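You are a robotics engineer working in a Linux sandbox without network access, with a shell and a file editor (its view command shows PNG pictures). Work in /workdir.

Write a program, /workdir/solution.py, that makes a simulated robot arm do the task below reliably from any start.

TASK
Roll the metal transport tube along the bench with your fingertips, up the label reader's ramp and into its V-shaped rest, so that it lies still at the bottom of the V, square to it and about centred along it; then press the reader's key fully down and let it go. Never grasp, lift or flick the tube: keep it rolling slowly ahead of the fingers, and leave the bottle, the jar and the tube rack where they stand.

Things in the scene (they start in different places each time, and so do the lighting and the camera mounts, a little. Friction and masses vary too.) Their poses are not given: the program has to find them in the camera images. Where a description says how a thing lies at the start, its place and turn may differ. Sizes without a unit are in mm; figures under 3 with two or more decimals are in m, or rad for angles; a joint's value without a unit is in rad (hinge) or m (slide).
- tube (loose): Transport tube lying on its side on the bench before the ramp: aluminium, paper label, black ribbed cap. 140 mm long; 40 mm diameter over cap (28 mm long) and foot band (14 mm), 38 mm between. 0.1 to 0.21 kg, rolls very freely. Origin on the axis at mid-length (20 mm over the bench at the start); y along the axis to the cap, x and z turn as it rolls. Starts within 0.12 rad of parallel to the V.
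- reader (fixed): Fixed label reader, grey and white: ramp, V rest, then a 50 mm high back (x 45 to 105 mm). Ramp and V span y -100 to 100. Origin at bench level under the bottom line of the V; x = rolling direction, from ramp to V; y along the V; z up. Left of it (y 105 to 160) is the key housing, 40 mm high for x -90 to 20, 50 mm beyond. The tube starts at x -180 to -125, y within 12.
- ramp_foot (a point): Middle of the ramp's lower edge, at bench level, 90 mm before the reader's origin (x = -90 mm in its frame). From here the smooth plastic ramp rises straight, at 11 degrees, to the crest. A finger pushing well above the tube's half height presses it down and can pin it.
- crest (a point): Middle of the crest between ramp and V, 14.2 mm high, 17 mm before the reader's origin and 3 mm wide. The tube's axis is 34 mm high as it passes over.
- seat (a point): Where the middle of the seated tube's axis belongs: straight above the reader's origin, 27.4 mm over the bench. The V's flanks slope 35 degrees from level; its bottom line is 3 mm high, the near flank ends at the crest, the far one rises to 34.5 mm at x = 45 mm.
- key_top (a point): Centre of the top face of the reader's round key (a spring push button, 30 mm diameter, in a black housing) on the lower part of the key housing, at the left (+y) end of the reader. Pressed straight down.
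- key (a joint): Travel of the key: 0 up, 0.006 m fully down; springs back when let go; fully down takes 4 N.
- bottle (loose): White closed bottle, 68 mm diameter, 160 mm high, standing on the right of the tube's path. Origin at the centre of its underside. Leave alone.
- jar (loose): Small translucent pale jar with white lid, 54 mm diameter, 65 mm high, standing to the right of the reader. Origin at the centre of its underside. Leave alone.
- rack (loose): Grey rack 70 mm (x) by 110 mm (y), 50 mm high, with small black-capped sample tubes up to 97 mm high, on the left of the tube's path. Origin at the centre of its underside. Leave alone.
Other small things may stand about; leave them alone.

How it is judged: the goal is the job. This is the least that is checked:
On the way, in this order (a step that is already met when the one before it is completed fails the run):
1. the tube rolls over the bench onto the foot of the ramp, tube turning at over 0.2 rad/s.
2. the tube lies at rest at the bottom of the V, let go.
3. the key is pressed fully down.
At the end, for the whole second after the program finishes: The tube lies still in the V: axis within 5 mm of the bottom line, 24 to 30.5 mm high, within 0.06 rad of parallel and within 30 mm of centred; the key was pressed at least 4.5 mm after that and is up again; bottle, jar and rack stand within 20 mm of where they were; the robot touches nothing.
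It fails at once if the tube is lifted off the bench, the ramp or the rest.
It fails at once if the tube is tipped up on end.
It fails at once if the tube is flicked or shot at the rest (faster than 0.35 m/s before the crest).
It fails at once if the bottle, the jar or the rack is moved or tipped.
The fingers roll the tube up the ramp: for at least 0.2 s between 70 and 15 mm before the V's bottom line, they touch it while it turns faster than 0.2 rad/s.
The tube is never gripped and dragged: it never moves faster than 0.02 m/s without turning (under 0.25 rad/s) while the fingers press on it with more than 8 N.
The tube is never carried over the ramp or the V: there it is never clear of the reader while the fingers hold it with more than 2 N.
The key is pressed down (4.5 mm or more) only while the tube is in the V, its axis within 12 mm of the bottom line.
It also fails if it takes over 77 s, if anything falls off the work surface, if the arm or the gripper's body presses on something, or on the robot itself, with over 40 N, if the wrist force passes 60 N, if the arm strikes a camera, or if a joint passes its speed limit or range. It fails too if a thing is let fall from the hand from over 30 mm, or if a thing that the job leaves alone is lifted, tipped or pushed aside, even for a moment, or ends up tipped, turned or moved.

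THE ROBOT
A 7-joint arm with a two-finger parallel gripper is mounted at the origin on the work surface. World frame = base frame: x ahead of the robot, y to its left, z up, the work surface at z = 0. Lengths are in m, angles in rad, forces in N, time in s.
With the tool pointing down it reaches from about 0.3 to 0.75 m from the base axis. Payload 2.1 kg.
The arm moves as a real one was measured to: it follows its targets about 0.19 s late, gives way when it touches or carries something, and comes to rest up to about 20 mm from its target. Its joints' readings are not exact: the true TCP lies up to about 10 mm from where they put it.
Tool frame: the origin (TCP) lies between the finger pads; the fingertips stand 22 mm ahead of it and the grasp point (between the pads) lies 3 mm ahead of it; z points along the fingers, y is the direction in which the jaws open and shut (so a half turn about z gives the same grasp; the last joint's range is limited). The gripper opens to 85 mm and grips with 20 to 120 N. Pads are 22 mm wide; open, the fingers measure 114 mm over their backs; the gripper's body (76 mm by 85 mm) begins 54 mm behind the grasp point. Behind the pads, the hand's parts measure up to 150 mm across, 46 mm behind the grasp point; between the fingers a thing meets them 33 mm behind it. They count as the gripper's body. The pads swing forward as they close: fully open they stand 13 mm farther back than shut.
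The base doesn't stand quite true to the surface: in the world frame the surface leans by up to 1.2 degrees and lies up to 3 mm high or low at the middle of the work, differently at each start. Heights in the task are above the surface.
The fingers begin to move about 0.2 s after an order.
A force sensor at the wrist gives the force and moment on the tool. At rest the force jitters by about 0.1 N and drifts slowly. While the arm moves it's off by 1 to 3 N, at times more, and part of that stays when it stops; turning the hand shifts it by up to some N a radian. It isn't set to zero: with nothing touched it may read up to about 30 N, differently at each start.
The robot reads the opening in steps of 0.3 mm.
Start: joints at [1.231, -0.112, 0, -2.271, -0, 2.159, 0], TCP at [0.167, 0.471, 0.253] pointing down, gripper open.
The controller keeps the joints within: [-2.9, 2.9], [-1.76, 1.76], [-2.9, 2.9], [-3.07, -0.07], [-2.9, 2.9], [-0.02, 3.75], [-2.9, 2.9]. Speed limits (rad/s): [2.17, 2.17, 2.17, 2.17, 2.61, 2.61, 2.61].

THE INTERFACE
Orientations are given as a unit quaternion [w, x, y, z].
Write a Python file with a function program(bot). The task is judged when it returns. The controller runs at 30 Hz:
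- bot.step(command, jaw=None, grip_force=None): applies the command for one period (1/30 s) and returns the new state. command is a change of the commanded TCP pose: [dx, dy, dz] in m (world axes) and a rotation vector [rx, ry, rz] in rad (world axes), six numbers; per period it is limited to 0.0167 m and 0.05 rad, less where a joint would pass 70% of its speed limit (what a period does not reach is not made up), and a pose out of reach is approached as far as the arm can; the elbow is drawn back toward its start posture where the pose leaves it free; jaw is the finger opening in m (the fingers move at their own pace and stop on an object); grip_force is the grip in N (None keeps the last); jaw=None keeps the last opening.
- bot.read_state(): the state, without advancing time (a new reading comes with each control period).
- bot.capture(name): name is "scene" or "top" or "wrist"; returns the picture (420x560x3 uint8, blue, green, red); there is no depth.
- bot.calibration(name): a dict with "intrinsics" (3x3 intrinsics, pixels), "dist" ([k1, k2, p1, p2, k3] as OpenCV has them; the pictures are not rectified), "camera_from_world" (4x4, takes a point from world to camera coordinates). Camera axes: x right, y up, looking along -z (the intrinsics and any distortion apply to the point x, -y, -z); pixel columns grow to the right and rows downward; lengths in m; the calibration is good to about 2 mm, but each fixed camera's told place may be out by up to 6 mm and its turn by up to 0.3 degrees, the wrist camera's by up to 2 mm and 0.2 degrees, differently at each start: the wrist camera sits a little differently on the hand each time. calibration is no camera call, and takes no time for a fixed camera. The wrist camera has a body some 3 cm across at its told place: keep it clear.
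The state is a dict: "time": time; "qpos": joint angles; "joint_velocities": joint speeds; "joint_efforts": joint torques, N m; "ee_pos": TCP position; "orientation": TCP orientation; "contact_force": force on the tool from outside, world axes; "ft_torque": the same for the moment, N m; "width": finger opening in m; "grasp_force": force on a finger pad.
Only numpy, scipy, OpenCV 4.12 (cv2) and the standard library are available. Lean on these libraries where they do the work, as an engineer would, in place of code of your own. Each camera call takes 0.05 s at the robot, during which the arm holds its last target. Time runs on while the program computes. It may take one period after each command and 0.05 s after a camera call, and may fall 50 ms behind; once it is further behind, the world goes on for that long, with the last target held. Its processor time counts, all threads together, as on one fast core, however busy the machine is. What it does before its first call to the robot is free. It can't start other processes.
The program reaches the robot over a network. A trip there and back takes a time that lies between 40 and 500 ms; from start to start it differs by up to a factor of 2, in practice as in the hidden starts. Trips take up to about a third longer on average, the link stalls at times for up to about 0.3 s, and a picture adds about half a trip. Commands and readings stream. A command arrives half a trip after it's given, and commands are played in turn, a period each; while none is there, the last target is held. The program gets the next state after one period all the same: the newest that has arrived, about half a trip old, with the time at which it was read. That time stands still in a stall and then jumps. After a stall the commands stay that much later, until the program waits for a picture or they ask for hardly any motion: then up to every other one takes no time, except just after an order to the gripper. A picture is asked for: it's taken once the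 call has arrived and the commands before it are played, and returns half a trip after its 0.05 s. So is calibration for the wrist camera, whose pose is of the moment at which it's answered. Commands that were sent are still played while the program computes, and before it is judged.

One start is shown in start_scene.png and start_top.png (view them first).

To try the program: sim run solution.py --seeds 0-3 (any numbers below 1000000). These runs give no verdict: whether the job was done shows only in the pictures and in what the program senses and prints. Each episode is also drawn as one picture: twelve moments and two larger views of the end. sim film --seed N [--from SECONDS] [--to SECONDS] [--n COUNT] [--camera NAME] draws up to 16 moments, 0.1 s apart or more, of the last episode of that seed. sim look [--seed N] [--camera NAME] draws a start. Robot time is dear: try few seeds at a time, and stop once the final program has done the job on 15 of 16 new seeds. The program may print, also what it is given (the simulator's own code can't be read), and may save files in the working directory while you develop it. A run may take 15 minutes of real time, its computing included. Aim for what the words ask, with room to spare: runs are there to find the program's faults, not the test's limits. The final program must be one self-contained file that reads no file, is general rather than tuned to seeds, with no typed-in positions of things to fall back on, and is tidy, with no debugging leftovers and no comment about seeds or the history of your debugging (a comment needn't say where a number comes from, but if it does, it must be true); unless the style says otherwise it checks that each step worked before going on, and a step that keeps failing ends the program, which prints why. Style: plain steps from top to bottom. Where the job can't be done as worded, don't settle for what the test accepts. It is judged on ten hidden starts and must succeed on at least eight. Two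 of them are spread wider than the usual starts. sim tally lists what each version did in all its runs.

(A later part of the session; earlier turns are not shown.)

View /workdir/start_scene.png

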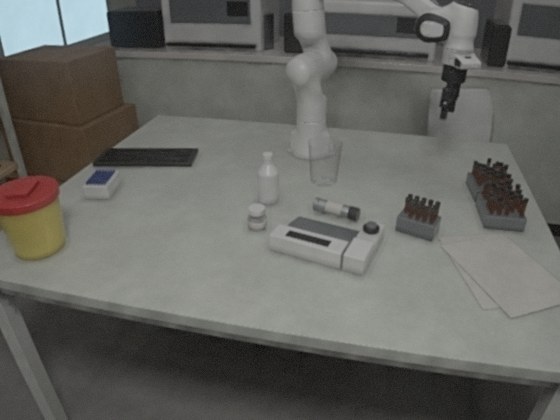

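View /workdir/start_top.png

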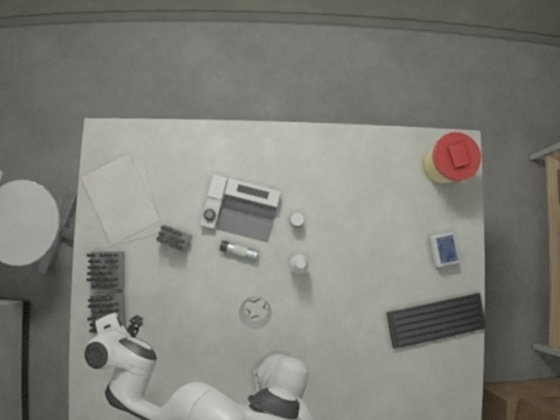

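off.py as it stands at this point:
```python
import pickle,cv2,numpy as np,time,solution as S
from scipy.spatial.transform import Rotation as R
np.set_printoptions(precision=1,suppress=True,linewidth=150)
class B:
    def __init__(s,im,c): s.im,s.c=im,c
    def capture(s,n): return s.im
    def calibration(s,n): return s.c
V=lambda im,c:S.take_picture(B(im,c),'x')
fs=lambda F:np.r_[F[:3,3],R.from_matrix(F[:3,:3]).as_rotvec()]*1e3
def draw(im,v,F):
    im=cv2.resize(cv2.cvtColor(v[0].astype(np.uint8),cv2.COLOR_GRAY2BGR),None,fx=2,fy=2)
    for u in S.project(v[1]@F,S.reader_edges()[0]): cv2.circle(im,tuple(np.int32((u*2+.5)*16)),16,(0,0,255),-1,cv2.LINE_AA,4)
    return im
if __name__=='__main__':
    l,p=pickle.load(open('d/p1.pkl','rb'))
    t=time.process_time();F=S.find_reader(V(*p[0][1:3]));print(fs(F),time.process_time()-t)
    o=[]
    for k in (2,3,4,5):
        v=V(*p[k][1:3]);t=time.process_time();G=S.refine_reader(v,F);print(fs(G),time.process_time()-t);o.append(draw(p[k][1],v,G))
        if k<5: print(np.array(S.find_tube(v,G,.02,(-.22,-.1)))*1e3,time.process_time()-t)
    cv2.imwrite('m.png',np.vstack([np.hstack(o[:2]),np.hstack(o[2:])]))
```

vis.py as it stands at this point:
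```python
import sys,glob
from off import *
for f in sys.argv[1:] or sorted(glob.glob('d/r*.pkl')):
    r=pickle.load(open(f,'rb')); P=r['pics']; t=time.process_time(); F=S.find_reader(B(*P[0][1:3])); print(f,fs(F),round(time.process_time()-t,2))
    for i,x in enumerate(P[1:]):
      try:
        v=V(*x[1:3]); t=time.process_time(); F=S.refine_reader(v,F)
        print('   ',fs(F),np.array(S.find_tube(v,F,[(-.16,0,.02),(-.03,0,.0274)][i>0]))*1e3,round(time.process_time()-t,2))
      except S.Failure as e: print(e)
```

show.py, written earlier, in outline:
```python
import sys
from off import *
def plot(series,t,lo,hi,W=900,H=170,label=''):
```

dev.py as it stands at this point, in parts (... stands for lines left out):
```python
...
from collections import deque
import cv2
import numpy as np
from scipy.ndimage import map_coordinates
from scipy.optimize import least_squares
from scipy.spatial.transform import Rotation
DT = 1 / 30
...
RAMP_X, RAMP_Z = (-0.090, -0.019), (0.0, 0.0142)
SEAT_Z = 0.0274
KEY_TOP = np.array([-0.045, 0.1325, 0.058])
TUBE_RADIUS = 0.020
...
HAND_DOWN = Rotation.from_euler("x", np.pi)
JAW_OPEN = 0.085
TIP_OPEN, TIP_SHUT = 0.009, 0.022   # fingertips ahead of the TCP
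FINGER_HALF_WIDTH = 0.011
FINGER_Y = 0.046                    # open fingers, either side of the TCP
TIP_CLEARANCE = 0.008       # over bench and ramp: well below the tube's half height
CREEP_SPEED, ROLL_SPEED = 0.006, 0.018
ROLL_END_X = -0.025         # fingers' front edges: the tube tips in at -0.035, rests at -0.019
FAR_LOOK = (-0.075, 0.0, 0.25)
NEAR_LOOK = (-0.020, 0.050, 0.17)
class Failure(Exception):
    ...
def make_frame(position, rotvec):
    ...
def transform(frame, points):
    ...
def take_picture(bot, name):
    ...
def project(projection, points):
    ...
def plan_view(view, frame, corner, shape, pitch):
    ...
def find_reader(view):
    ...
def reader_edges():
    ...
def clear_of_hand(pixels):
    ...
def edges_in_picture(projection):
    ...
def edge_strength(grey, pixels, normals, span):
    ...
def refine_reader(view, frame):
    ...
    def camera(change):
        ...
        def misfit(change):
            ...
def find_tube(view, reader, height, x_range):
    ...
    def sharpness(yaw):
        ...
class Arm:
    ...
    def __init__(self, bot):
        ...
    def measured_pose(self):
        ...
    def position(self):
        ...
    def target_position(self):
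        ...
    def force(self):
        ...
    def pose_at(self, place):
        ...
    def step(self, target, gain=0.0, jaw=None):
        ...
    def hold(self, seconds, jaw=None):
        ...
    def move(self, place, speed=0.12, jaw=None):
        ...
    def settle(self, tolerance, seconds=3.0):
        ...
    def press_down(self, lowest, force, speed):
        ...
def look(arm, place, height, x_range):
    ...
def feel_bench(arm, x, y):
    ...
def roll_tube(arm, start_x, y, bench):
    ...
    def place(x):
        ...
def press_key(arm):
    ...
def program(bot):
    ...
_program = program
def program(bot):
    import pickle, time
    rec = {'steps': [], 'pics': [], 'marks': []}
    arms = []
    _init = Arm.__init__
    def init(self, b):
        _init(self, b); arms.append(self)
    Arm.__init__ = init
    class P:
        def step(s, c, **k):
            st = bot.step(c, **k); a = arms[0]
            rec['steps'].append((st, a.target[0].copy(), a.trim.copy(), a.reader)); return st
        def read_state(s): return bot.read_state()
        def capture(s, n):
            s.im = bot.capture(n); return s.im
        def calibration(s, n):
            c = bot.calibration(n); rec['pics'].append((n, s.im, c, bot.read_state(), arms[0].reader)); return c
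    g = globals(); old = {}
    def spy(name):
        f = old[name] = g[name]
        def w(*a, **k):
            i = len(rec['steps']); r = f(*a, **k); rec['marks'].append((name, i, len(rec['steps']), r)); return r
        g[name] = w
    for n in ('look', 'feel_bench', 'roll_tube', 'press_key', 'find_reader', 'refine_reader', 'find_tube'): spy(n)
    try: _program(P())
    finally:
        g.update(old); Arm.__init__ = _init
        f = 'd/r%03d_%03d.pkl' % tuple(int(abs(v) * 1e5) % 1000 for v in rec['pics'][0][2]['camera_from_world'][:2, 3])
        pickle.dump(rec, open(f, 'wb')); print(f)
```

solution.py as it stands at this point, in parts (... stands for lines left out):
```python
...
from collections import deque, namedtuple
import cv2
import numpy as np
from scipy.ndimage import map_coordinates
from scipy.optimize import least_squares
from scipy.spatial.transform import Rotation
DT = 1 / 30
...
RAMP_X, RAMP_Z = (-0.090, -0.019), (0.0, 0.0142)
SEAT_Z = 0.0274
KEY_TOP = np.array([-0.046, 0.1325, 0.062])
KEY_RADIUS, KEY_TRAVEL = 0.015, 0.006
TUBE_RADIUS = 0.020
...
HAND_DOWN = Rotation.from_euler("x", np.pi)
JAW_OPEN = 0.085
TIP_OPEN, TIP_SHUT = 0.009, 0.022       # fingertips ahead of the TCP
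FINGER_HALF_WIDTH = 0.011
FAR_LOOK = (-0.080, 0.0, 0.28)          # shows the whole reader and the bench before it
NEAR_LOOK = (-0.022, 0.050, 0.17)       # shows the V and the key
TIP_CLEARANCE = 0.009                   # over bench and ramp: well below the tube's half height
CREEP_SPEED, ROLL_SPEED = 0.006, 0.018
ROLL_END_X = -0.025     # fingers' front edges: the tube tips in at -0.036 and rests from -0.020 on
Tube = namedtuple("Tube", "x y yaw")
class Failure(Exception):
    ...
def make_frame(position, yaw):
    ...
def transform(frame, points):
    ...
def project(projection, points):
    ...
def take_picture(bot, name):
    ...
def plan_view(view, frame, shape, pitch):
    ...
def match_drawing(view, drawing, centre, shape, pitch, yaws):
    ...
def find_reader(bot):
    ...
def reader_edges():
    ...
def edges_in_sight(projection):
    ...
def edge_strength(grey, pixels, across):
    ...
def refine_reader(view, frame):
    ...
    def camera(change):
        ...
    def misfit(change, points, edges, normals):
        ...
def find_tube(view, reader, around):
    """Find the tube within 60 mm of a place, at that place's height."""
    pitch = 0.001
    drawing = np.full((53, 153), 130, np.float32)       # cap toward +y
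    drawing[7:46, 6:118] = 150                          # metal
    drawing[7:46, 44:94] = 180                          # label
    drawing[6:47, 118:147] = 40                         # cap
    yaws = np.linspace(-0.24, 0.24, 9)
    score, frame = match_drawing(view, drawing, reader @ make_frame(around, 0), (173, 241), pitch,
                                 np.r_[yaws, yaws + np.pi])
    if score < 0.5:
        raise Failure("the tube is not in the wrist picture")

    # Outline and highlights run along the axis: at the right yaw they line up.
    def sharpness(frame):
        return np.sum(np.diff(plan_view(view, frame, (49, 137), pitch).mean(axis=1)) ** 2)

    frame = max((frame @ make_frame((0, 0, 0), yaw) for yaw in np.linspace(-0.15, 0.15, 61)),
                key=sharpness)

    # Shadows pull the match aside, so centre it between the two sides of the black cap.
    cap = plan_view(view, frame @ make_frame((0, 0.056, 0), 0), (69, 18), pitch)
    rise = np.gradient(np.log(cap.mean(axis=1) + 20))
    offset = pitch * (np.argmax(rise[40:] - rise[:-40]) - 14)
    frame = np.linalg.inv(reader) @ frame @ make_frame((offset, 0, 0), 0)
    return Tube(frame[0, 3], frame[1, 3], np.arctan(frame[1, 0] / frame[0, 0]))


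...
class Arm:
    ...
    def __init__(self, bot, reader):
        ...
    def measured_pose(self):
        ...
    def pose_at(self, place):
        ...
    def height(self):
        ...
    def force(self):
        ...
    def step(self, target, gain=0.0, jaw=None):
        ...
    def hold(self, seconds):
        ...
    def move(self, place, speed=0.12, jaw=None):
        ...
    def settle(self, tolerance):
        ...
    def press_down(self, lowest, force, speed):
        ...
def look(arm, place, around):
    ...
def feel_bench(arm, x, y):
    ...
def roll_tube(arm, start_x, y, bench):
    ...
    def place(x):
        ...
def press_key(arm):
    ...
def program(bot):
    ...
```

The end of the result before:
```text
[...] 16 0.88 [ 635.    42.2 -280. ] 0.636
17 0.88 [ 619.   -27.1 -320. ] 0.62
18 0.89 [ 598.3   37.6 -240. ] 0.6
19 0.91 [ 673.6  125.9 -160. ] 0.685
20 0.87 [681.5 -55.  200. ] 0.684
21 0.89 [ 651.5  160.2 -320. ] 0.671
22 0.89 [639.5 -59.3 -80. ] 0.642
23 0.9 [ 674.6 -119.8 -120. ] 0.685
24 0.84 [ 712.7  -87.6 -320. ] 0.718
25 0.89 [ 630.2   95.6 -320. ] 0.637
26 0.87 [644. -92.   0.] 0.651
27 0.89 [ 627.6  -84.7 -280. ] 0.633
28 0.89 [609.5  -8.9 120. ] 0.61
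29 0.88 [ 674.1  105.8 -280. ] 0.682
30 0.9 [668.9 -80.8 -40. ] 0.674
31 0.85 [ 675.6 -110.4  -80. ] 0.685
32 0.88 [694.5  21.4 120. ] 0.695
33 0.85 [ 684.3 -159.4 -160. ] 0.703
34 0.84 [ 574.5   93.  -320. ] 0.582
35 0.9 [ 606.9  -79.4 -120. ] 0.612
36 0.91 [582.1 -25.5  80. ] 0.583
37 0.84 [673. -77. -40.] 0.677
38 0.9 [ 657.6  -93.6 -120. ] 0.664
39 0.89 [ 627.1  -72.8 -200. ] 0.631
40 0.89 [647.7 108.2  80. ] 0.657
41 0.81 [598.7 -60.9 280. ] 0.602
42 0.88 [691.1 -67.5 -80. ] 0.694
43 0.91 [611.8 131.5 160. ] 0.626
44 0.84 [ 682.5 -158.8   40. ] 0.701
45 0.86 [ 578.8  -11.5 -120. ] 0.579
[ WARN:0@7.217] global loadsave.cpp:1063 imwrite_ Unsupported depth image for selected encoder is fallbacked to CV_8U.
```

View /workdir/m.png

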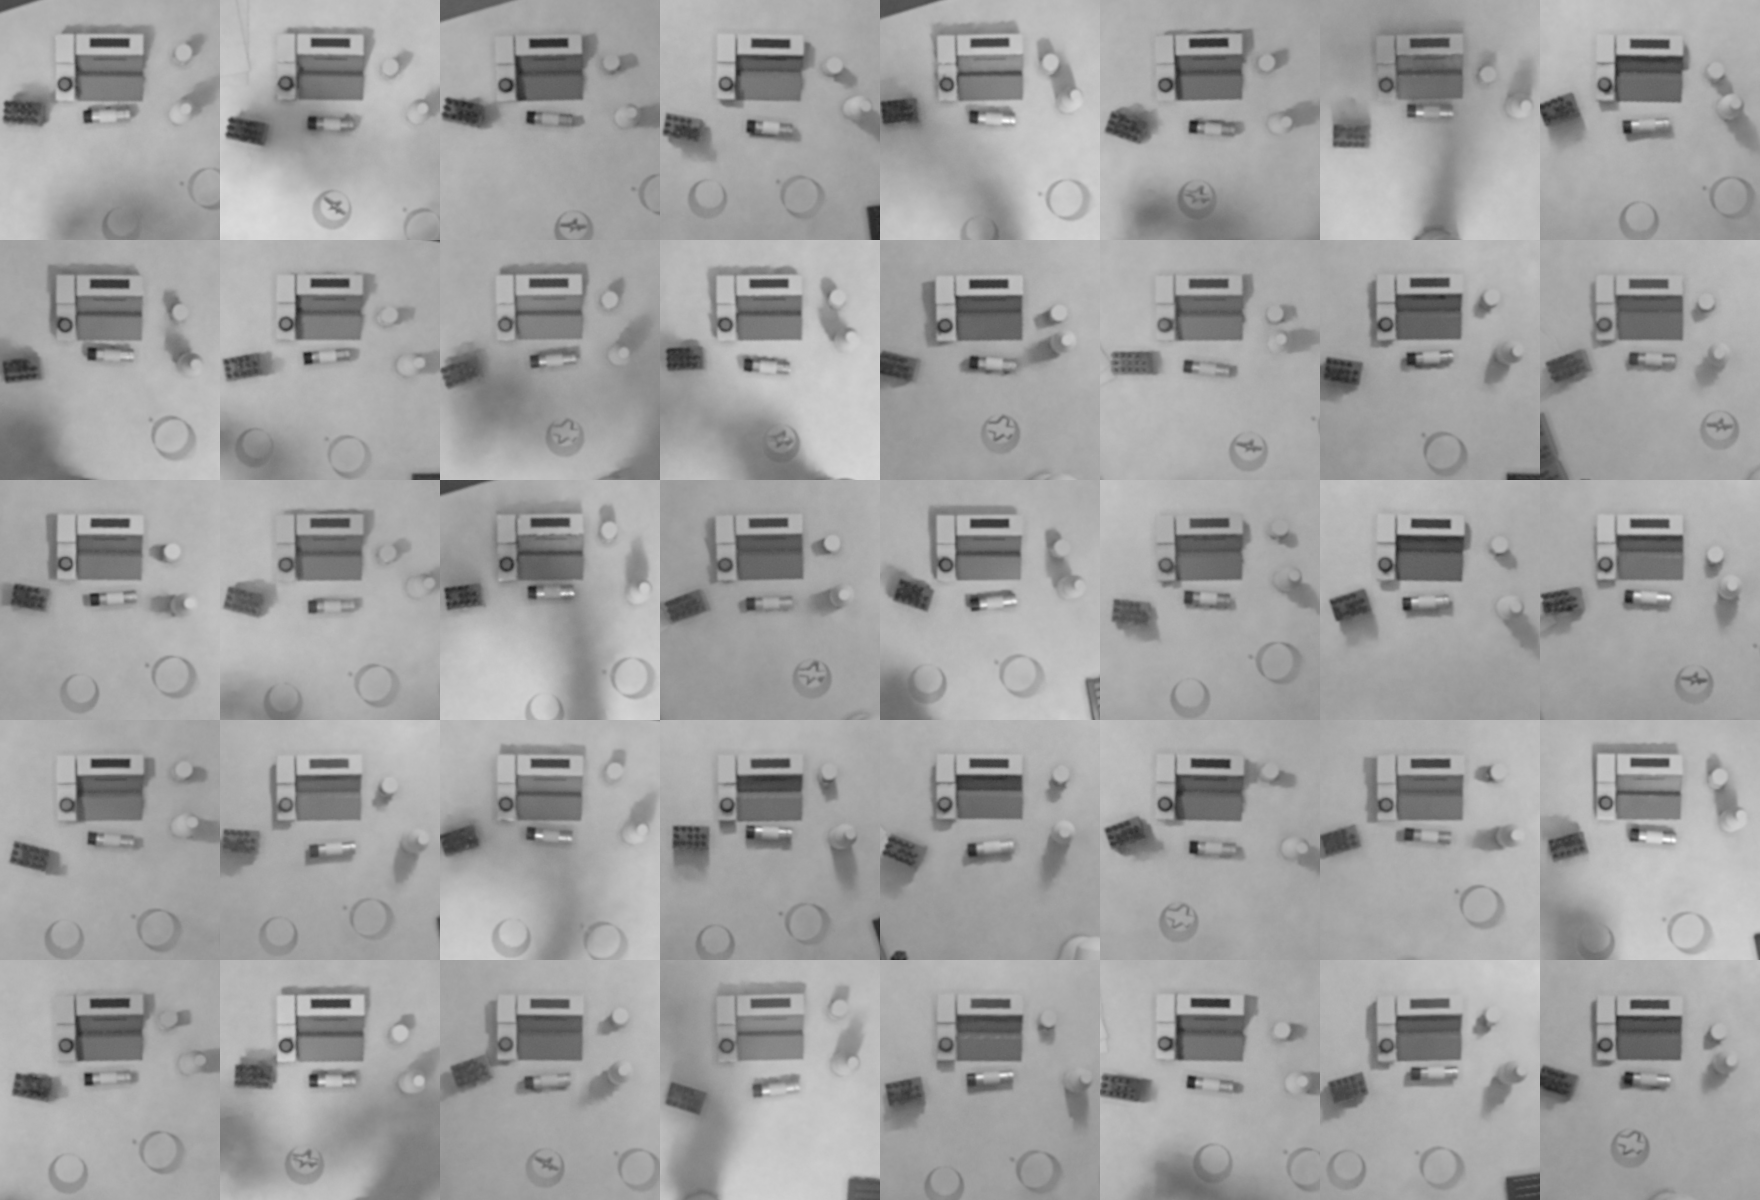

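```bash
cd /workdir; cat > tv.py <<'E'
import sys,glob
from off import *
o=[]
for f in sys.argv[1:] or sorted(glob.glob('d/r*.pkl')):
    r=pickle.load(open(f,'rb')); P=r['pics']; F=S.find_reader(B(*P[0][1:3])); row=[]
    for i,x in enumerate([P[1],P[-1]]):
        v=V(*x[1:3]); F=S.refine_reader(v,F); a=[(-.16,0,.02),(-.03,0,.0274)][i>0]; T=S.find_tube(v,F,a)
        im=cv2.cvtColor(S.plan_view(v,F@S.make_frame((T.x,T.y,a[2]),T.yaw),(200,440),.0004).astype(np.uint8),8)
        cv2.rectangle(im,(45,50),(395,150),(0,0,255),1); cv2.putText(im,f[2:-4]+' %.1f %.1f %.3f'%(T.x*1e3,T.y*1e3,T.yaw),(5,15),0,.5,(0,255,255)); row.append(im)
    o.append(np.hstack(row))
if len(o)%2: o.append(o[0]*0)
cv2.imwrite('m.png',np.vstack([np.hstack(o[i:i+2]) for i in range(0,len(o),2)]))
E
python tv.py
```

View /workdir/m.png

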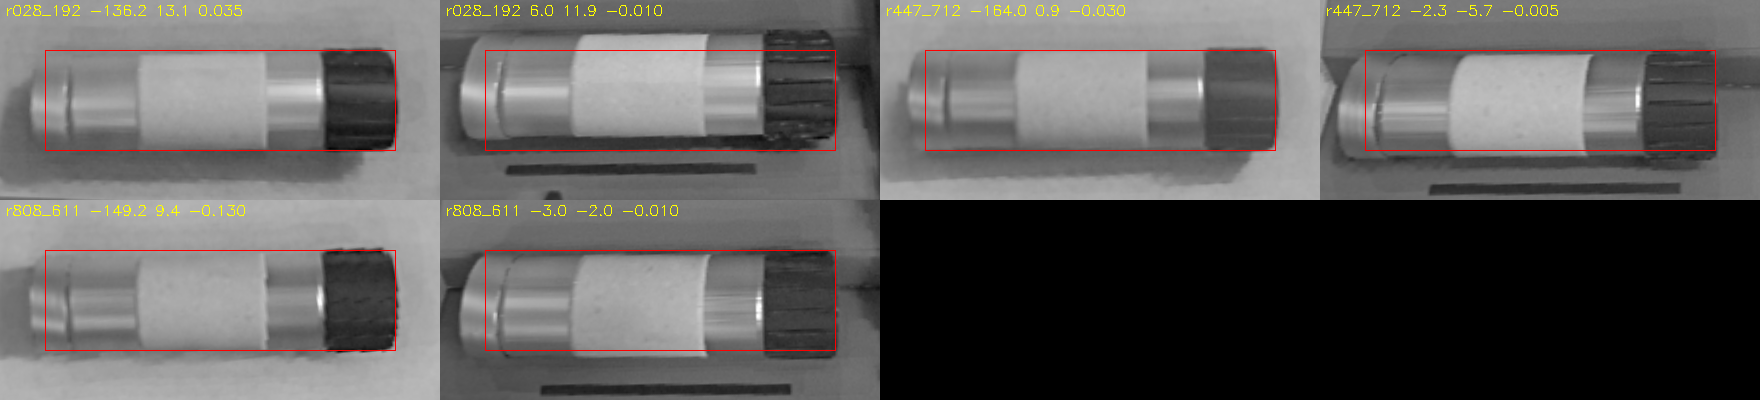

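```bash
cd /workdir; python - <<'E'
s=open('solution.py').read()
a=s.index('    # Shadows pull the match'); b=s.index('    frame = np.linalg.inv(reader) @ frame @')
s=s[:a]+'''    # Shadows pull the match aside, so centre it on the rows where the label outshines the cap.
    label, cap = (plan_view(view, frame @ make_frame((0, y, 0), 0), (81, 18), pitch).mean(axis=1)
                  for y in (0.0, 0.056))
    contrast = np.convolve(np.log((label + 20) / (cap + 20)), np.ones(41), "valid")
    offset = pitch * (np.argmax(contrast) - 20)
'''+s[b:]
open('solution.py','w').write(s)
w=open('wrap.txt').read()
w=w.replace("def init(self, b):\n        _init(self, b)","def init(self, b, r):\n        _init(self, b, r)").replace("arms[0].reader)); return c","arms[0].reader if arms else None)); return c")
w=w.replace("    g = globals()","""    _pd = Arm.press_down
    def pd(self, *a, **k):
        r = _pd(self, *a, **k); rec.setdefault('press', []).append(r); return r
    Arm.press_down = pd
    g = globals()""").replace("Arm.__init__ = _init\n        f","Arm.__init__ = _init; Arm.press_down = _pd\n        f")
open('wrap.txt','w').write(w)
E
python vis.py; cat solution.py wrap.txt > dev.py; sim run dev.py --seeds 3-6
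```

```text
d/r028_192.pkl [ 684.7  -19.4    0.     0.     0.  -320. ] 0.33
    [ 687.6  -28.8    5.2    0.     0.  -299.9] [-136.2   13.1   35. ] 0.19
    [ 687.9  -30.2    4.1    0.     0.  -298.3] [ -0.  12. -10.] 0.17
d/r447_712.pkl [621.3 236.9   0.    0.    0.  280. ] 0.32
    [639.4 217.7  -0.1   0.    0.  317.9] [-164.     0.9  -30. ] 0.18
    [639.4 217.1  -0.2   0.    0.  317.2] [-0.3 -5.7 -5. ] 0.16
d/r808_611.pkl [ 719.5   17.8    0.     0.     0.  -280. ] 0.33
    [ 720.     8.5    0.6    0.     0.  -252.5] [-149.2    9.4 -130. ] 0.19
    [ 720.2    7.7    0.5    0.     0.  -250.8] [ -1.  -2. -10.] 0.17
seed 3: ran (48.96 s, 0.12 s of it while the program computed)
  peaks (forces smoothed over 0.04 s; joint_speed as a share of its limit): {'wrist_N': 11.08, 'joint_speed': 0.23}
  printed:
    Done: tube seated (-0 mm across, -9 mm along, 0.01 rad askew), key pressed and let go.
    d/r675_144.pkl
seed 4: ran (46.67 s, 0.06 s of it while the program computed)
  peaks (forces smoothed over 0.04 s; joint_speed as a share of its limit): {'wrist_N': 11.83, 'joint_speed': 0.24}
  printed:
    Done: tube seated (0 mm across, -8 mm along, -0.01 rad askew), key pressed and let go.
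    d/r818_346.pkl
seed 5: ran (47.03 s, 0.08 s of it while the program computed)
  peaks (forces smoothed over 0.04 s; joint_speed as a share of its limit): {'wrist_N': 10.45, 'joint_speed': 0.23}
  printed:
    Done: tube seated (0 mm across, -14 mm along, 0.00 rad askew), key pressed and let go.
    d/r804_962.pkl
seed 6: ran (43.78 s, 0.08 s of it while the program computed)
  peaks (forces smoothed over 0.04 s; joint_speed as a share of its limit): {'wrist_N': 11.56, 'joint_speed': 0.21}
  printed:
    Done: tube seated (-0 mm across, 6 mm along, 0.00 rad askew), key pressed and let go.
    d/r364_582.pkl
seed 3 drawn, picture: /workdir/pics/film_11_3.png
seed 4 drawn, picture: /workdir/pics/film_11_4.png
seed 5 drawn, picture: /workdir/pics/film_11_5.png
seed 6 drawn, picture: /workdir/pics/film_11_6.png
4 run
```

```bash
cd /workdir; python show.py d/r675_144.pkl d/r364_582.pkl >/dev/null; cat > stat.py_ <<'E'
import sys
from show import *
for f in sys.argv[1:]:
    r=load(f); m=r['m']; T=[k[3] for k in r['marks'] if k[0]=='find_tube']; a,b=m['roll_tube'][1:3]; p=r['p'][a:b]; F=r['f'][a:b]; t=r['t'][a:b]
    e=np.argmax(p[:,0]); s=np.where(p[:,0]>p[0,0]+10)[0][0]
    z=(p[:,2]-m['feel_bench'][3]*1e3-np.interp(p[:,0]+11,[-90,-19],[0,14.2]))[s:np.argmax(p[:,0]>p[e,0]-1)]
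    ramp=(p[:,0]>-110)&(p[:,0]<-60)&(np.arange(len(p))<e); end=np.argmax(p[:,0]>p[e,0]-2.5); f0=F[end:end+25].mean(0)
    c=np.cumsum((F[:end+25,0]-(f0[0]+F[ramp,0].mean())/2)); rel=p[np.argmin(c[np.argmax(ramp):])+np.argmax(ramp),0]+11
    tt,iu=np.unique(t,return_index=True); v=np.diff(p[iu,0][::3])/np.diff(tt[::3])
    h,ff=r['press'][-1]
    print(f[2:-4],'pics',len(r['pics']),'tube',np.array(T[0])*1e3,'->',np.array(T[-1])*1e3,'bench %.1f clr %.1f..%.1f front %.1f release %.1f vmax %.0f'%(m['feel_bench'][3]*1e3,z.min(),z.max(),p[e,0]+11,rel,v.max()),'Framp',np.round(F[ramp].mean(0)-f0,2)[[0,2]],'key n%d bottom %.1f give %.1f'%(len(r['press'])-1,h[-1]*1e3,np.ptp(h[ff>1.5])*1e3))
E
python stat.py_ d/r675_144.pkl d/r818_346.pkl d/r804_962.pkl d/r364_582.pkl; sim film --seed 3 --from 20 --to 32 --n 16 --camera wrist
```

View /workdir/m.png

```text
picture: /workdir/pics/part_0_3.png
Traceback (most recent call last):
  File "/workdir/show.py", line 22, in <module>
    r=load(f); t,p,g,F,m=r['t'],r['p'],r['g'],r['f'],r['m']
  File "/workdir/show.py", line 11, in load
    r=pickle.load(open(f,'rb')); st=r['steps']
ModuleNotFoundError: No module named 'program'
Traceback (most recent call last):
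  File "/workdir/stat.py_", line 4, in <module>
    r=load(f); m=r['m']; T=[k[3] for k in r['marks'] if k[0]=='find_tube']; a,b=m['roll_tube'][1:3]; p=r['p'][a:b]; F=r['f'][a:b]; t=r['t'][a:b]
  File "/workdir/show.py", line 11, in load
    r=pickle.load(open(f,'rb')); st=r['steps']
ModuleNotFoundError: No module named 'program'
```

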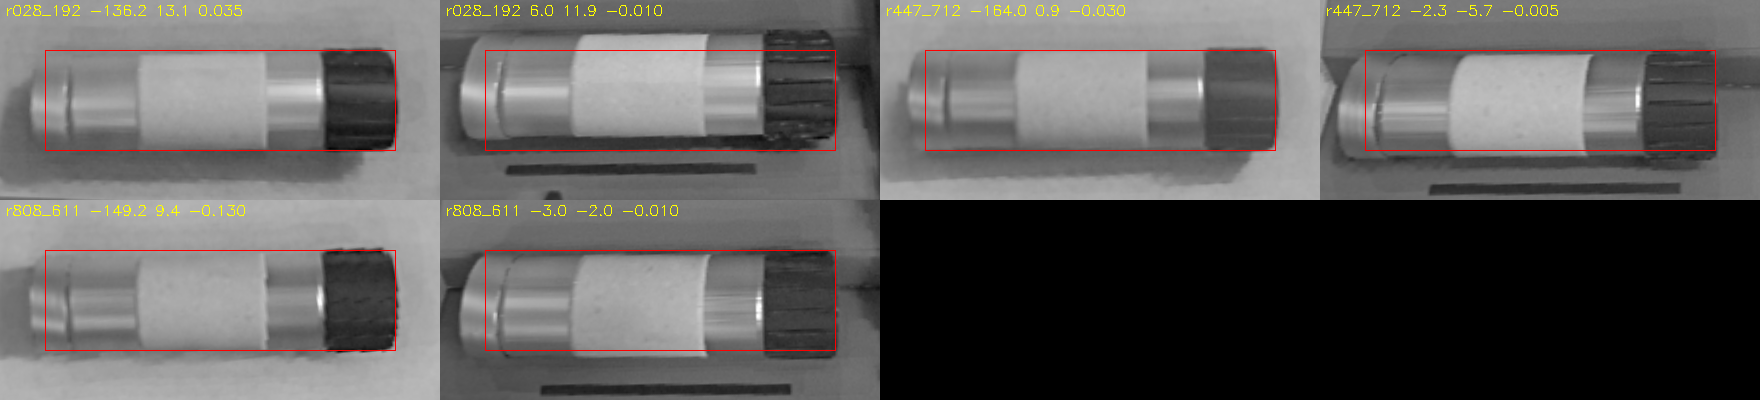

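```bash
cd /workdir; sed -i '1a import sys; sys.modules["program"]=S' off.py; python show.py d/r675_144.pkl d/r364_582.pkl >/dev/null; python stat.py_ d/r675_144.pkl d/r818_346.pkl d/r804_962.pkl d/r364_582.pkl
```

View /workdir/m.png

View /workdir/pics/part_0_3.png

```text
r675_144 pics 3 tube [-174.     1.5 -100. ] -> [-0.4 -9.1  5. ] bench 2.4 clr 8.2..14.3 front -26.5 release -42.9 vmax 23 Framp [-0.8  0.3] key n1 bottom 76.6 give 5.3
r818_346 pics 3 tube [-148.4    1.2 -110. ] -> [ 0. -8. -5.] bench 13.4 clr 7.8..14.8 front -26.1 release -44.8 vmax 26 Framp [-1.2  0.7] key n1 bottom 79.5 give 5.7
r804_962 pics 3 tube [-176.8   -1.  -105. ] -> [  0. -14.   0.] bench 10.7 clr 8.4..14.0 front -26.3 release -42.4 vmax 24 Framp [-0.7  0.5] key n1 bottom 81.9 give 6.0
r364_582 pics 3 tube [-128.5    6.9  -90. ] -> [-0.  6.  0.] bench 12.0 clr 7.9..14.0 front -24.3 release -44.3 vmax 26 Framp [-1.5  1.4] key n1 bottom 79.1 give 5.4
```

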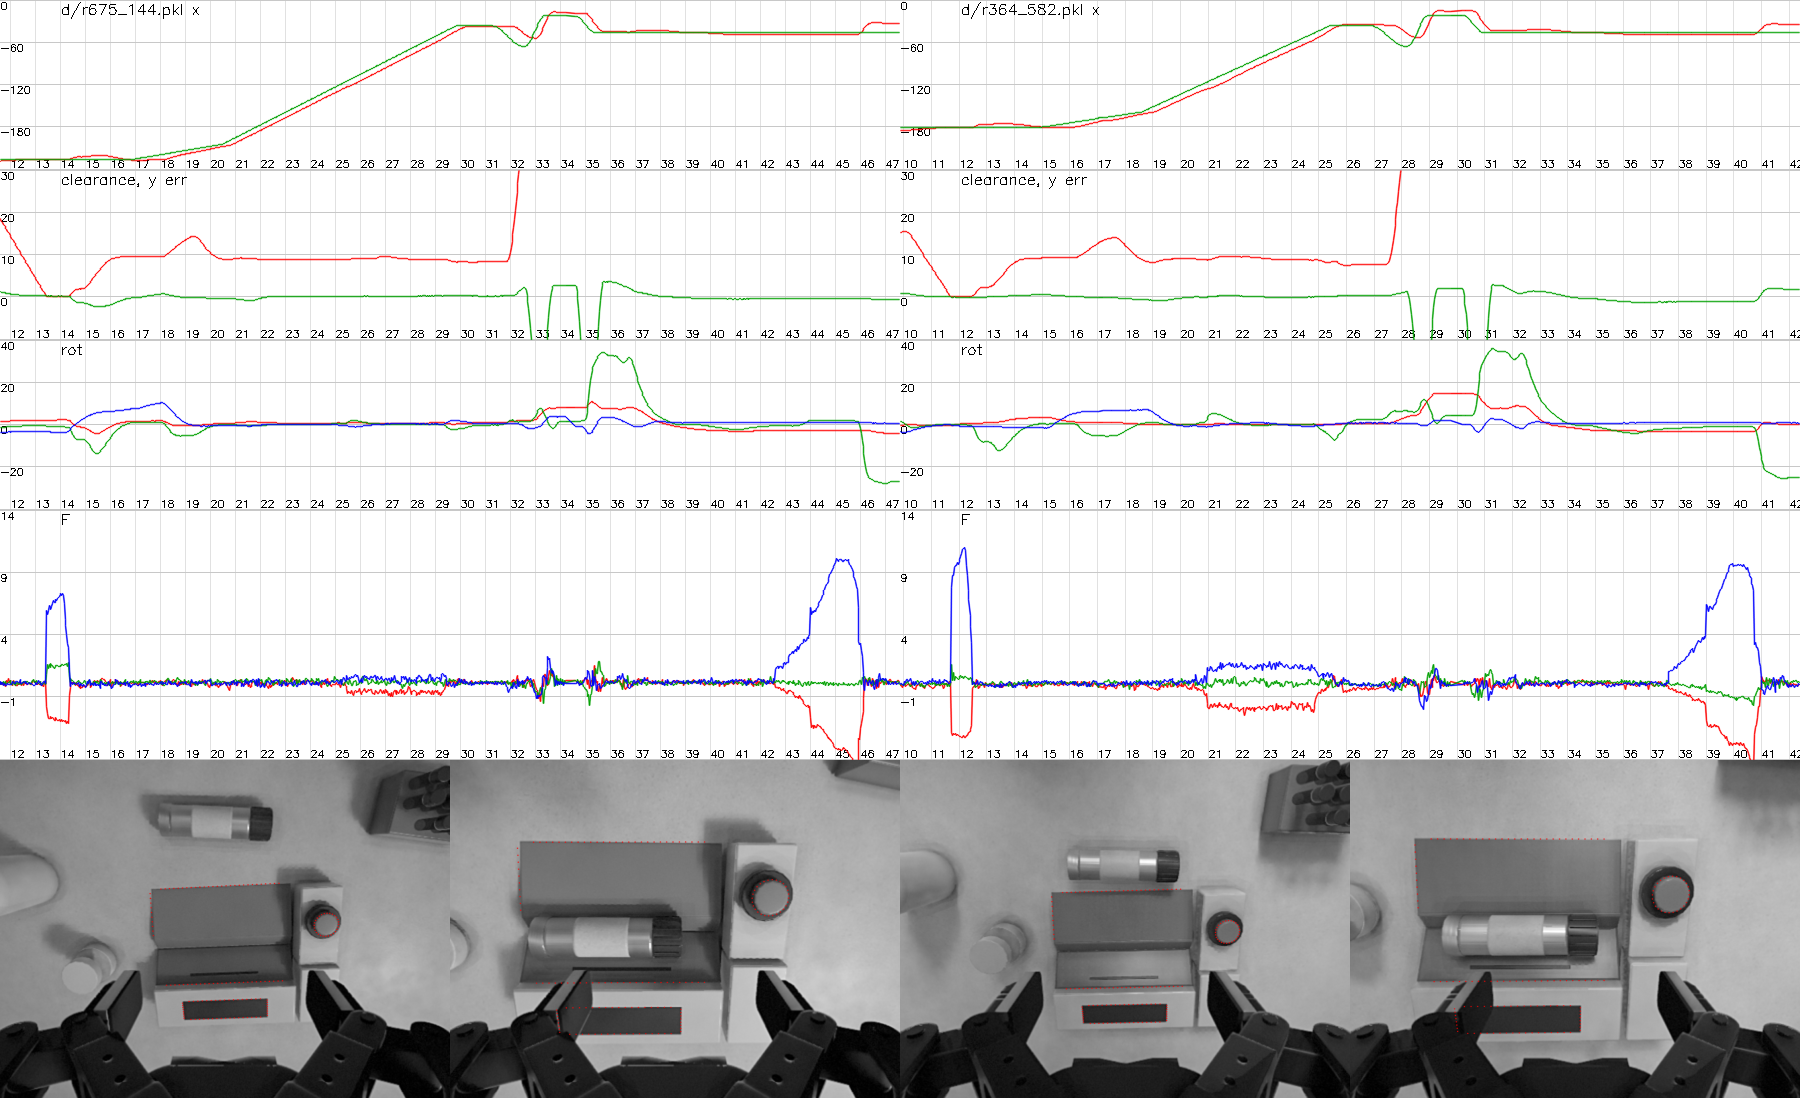

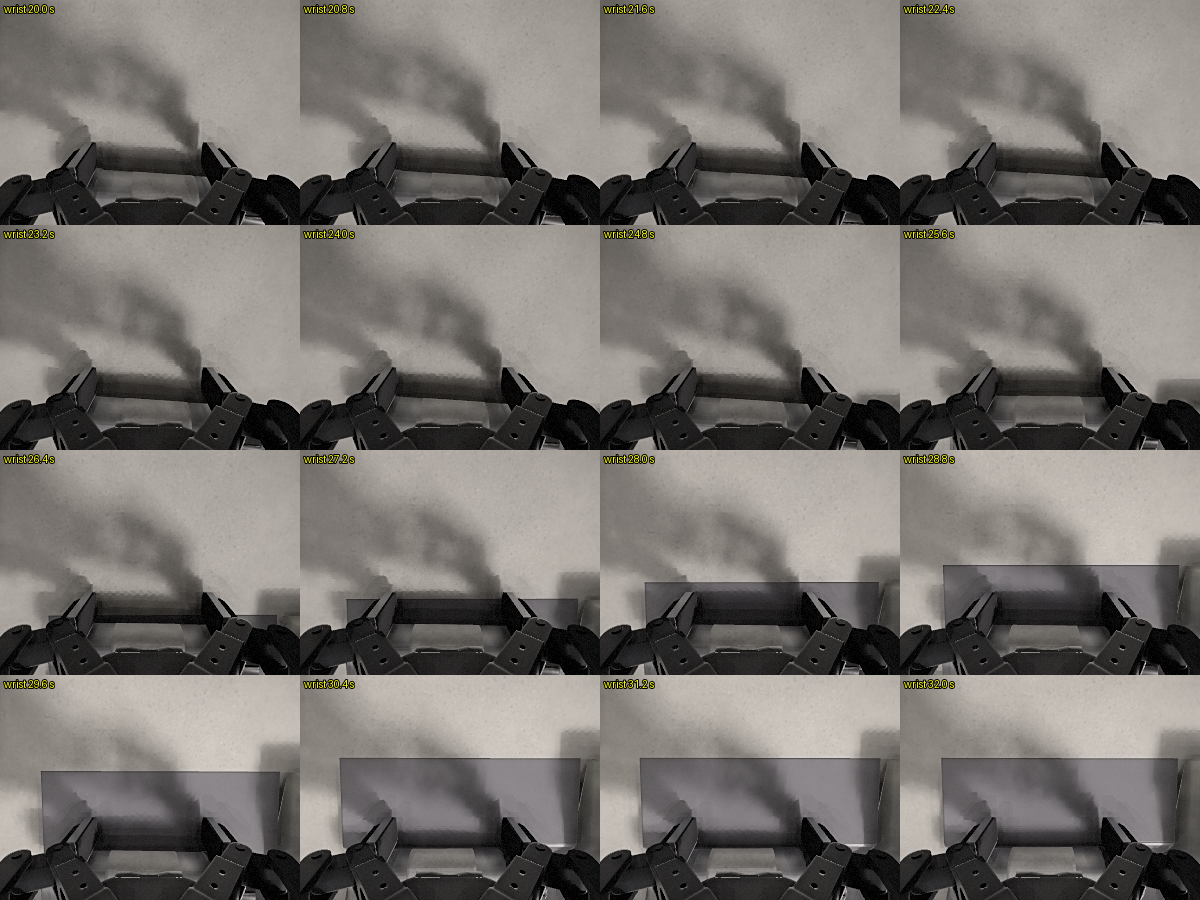

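```bash
cd /workdir; for t in 22.0 22.2 22.4 22.6; do sim film --seed 6 --from $t --to $t --n 1 --camera wrist; done; python -c "
import cv2,glob
for f in sorted(glob.glob('pics/part*')): print(f,cv2.imread(f).shape)"
```

```text
picture: /workdir/pics/part_1_6.png
picture: /workdir/pics/part_2_6.png
picture: /workdir/pics/part_3_6.png
picture: /workdir/pics/part_4_6.png
pics/part_0_3.png (900, 1200, 3)
pics/part_1_6.png (450, 1200, 3)
pics/part_2_6.png (450, 1200, 3)
pics/part_3_6.png (450, 1200, 3)
pics/part_4_6.png (450, 1200, 3)
```

```bash
cd /workdir; python -c "
import cv2,numpy as np
o=[]
for i in range(1,5):
    im=cv2.imread(f'pics/part_{i}_6.png',0)[335:410,170:430].astype(np.float32); h=cv2.GaussianBlur(im,(0,0),.8); h=h-cv2.GaussianBlur(im,(0,0),6)
    o.append(np.hstack([cv2.resize(x,None,fx=3.5,fy=3.5,interpolation=cv2.INTER_CUBIC) for x in (im*1.8,128+h*18)]))
cv2.imwrite('m.png',np.clip(np.vstack(o),0,255).astype(np.uint8))"
```

View /workdir/m.png

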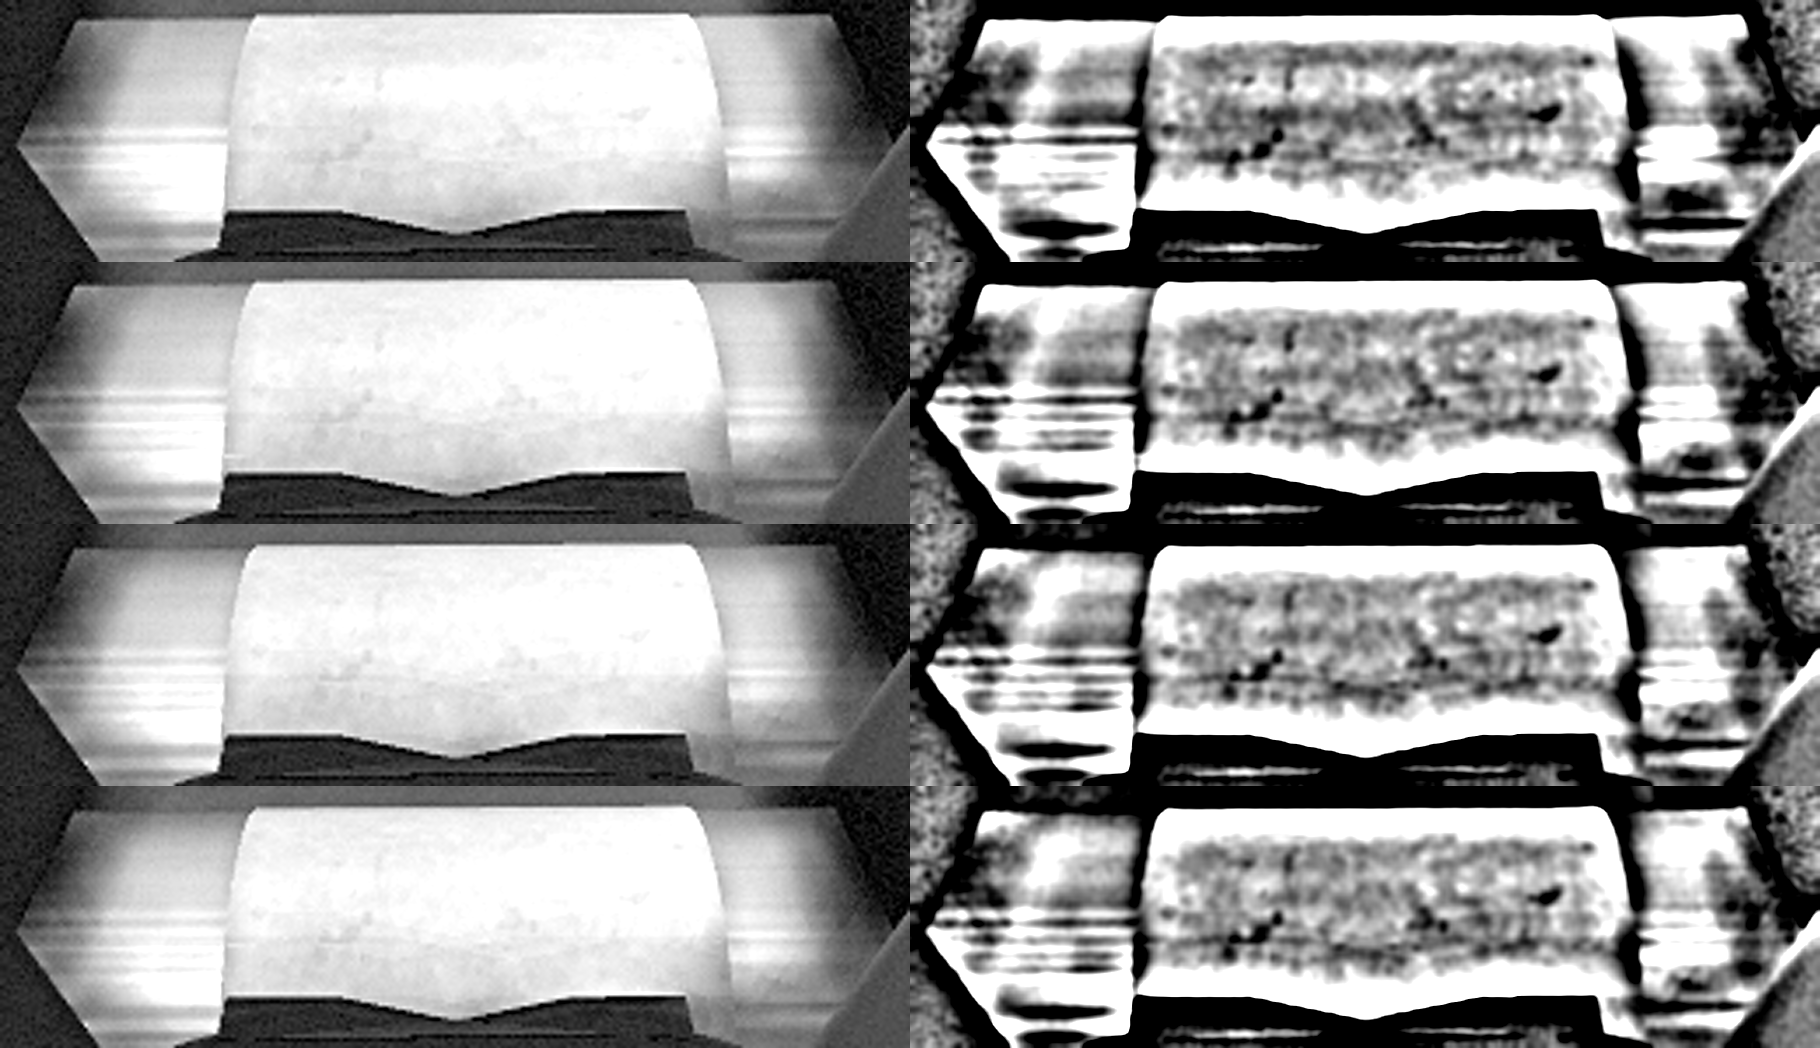

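```bash
cd /workdir; cat > turn.py <<'E'
import sys,subprocess,os
from show import *
def pair(seed,t):
    f=subprocess.run(f'sim film --seed {seed} --from {t:.2f} --to {t+.2:.2f} --n 2 --camera wrist',shell=True,capture_output=True,text=True).stdout.split()[-1]
    im=cv2.imread(f,0).astype(np.float32); os.remove(f); return im[:,:600],im[:,600:]
def hp(im):
    h=cv2.GaussianBlur(im,(0,0),.9)-cv2.GaussianBlur(im,(0,0),3); return h-cv2.blur(h,(31,1))
r0=int(os.environ.get('R0',355))
for a in sys.argv[1:]:
    seed,f=a.split(':'); r=load(f'd/r{f}.pkl'); i,j=r['m']['roll_tube'][1:3]; out=[]
    for x in (-100,-65,-45,-30):
        t=r['t'][i+np.argmax(r['p'][i:j,0]>x-34)]; A,Bb=map(hp,pair(seed,t))
        sc=cv2.matchTemplate(Bb[r0-6:r0+24+12,257:343],A[r0:r0+24,260:340],cv2.TM_CCOEFF_NORMED); _,s,_,l=cv2.minMaxLoc(sc); out.append('x%d: %+d px (%.2f)'%(x,l[1]-6,s))
    print(seed,*out,sep='   ')
E
time python turn.py 3:675_144 4:818_346 5:804_962 6:364_582 1:447_712 2:808_611 2>&1 | tail
```

```text
3   x-100: -2 px (0.72)   x-65: +9 px (0.49)   x-45: +10 px (0.49)   x-30: +8 px (0.45)
4   x-100: +0 px (0.86)   x-65: +10 px (0.43)   x-45: +10 px (0.47)   x-30: +9 px (0.43)
5   x-100: -1 px (0.68)   x-65: +0 px (0.39)   x-45: +0 px (0.29)   x-30: +0 px (0.34)
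6   x-100: +0 px (0.87)   x-65: +0 px (0.99)   x-45: +0 px (0.99)   x-30: +0 px (0.99)
1   x-100: +0 px (1.00)   x-65: +0 px (0.99)   x-45: +0 px (1.00)   x-30: +0 px (1.00)
2   x-100: -6 px (0.00)   x-65: -6 px (0.00)   x-45: -6 px (0.00)   x-30: -6 px (0.00)

real	1m2.600s
user	0m6.148s
sys	0m0.588s
```

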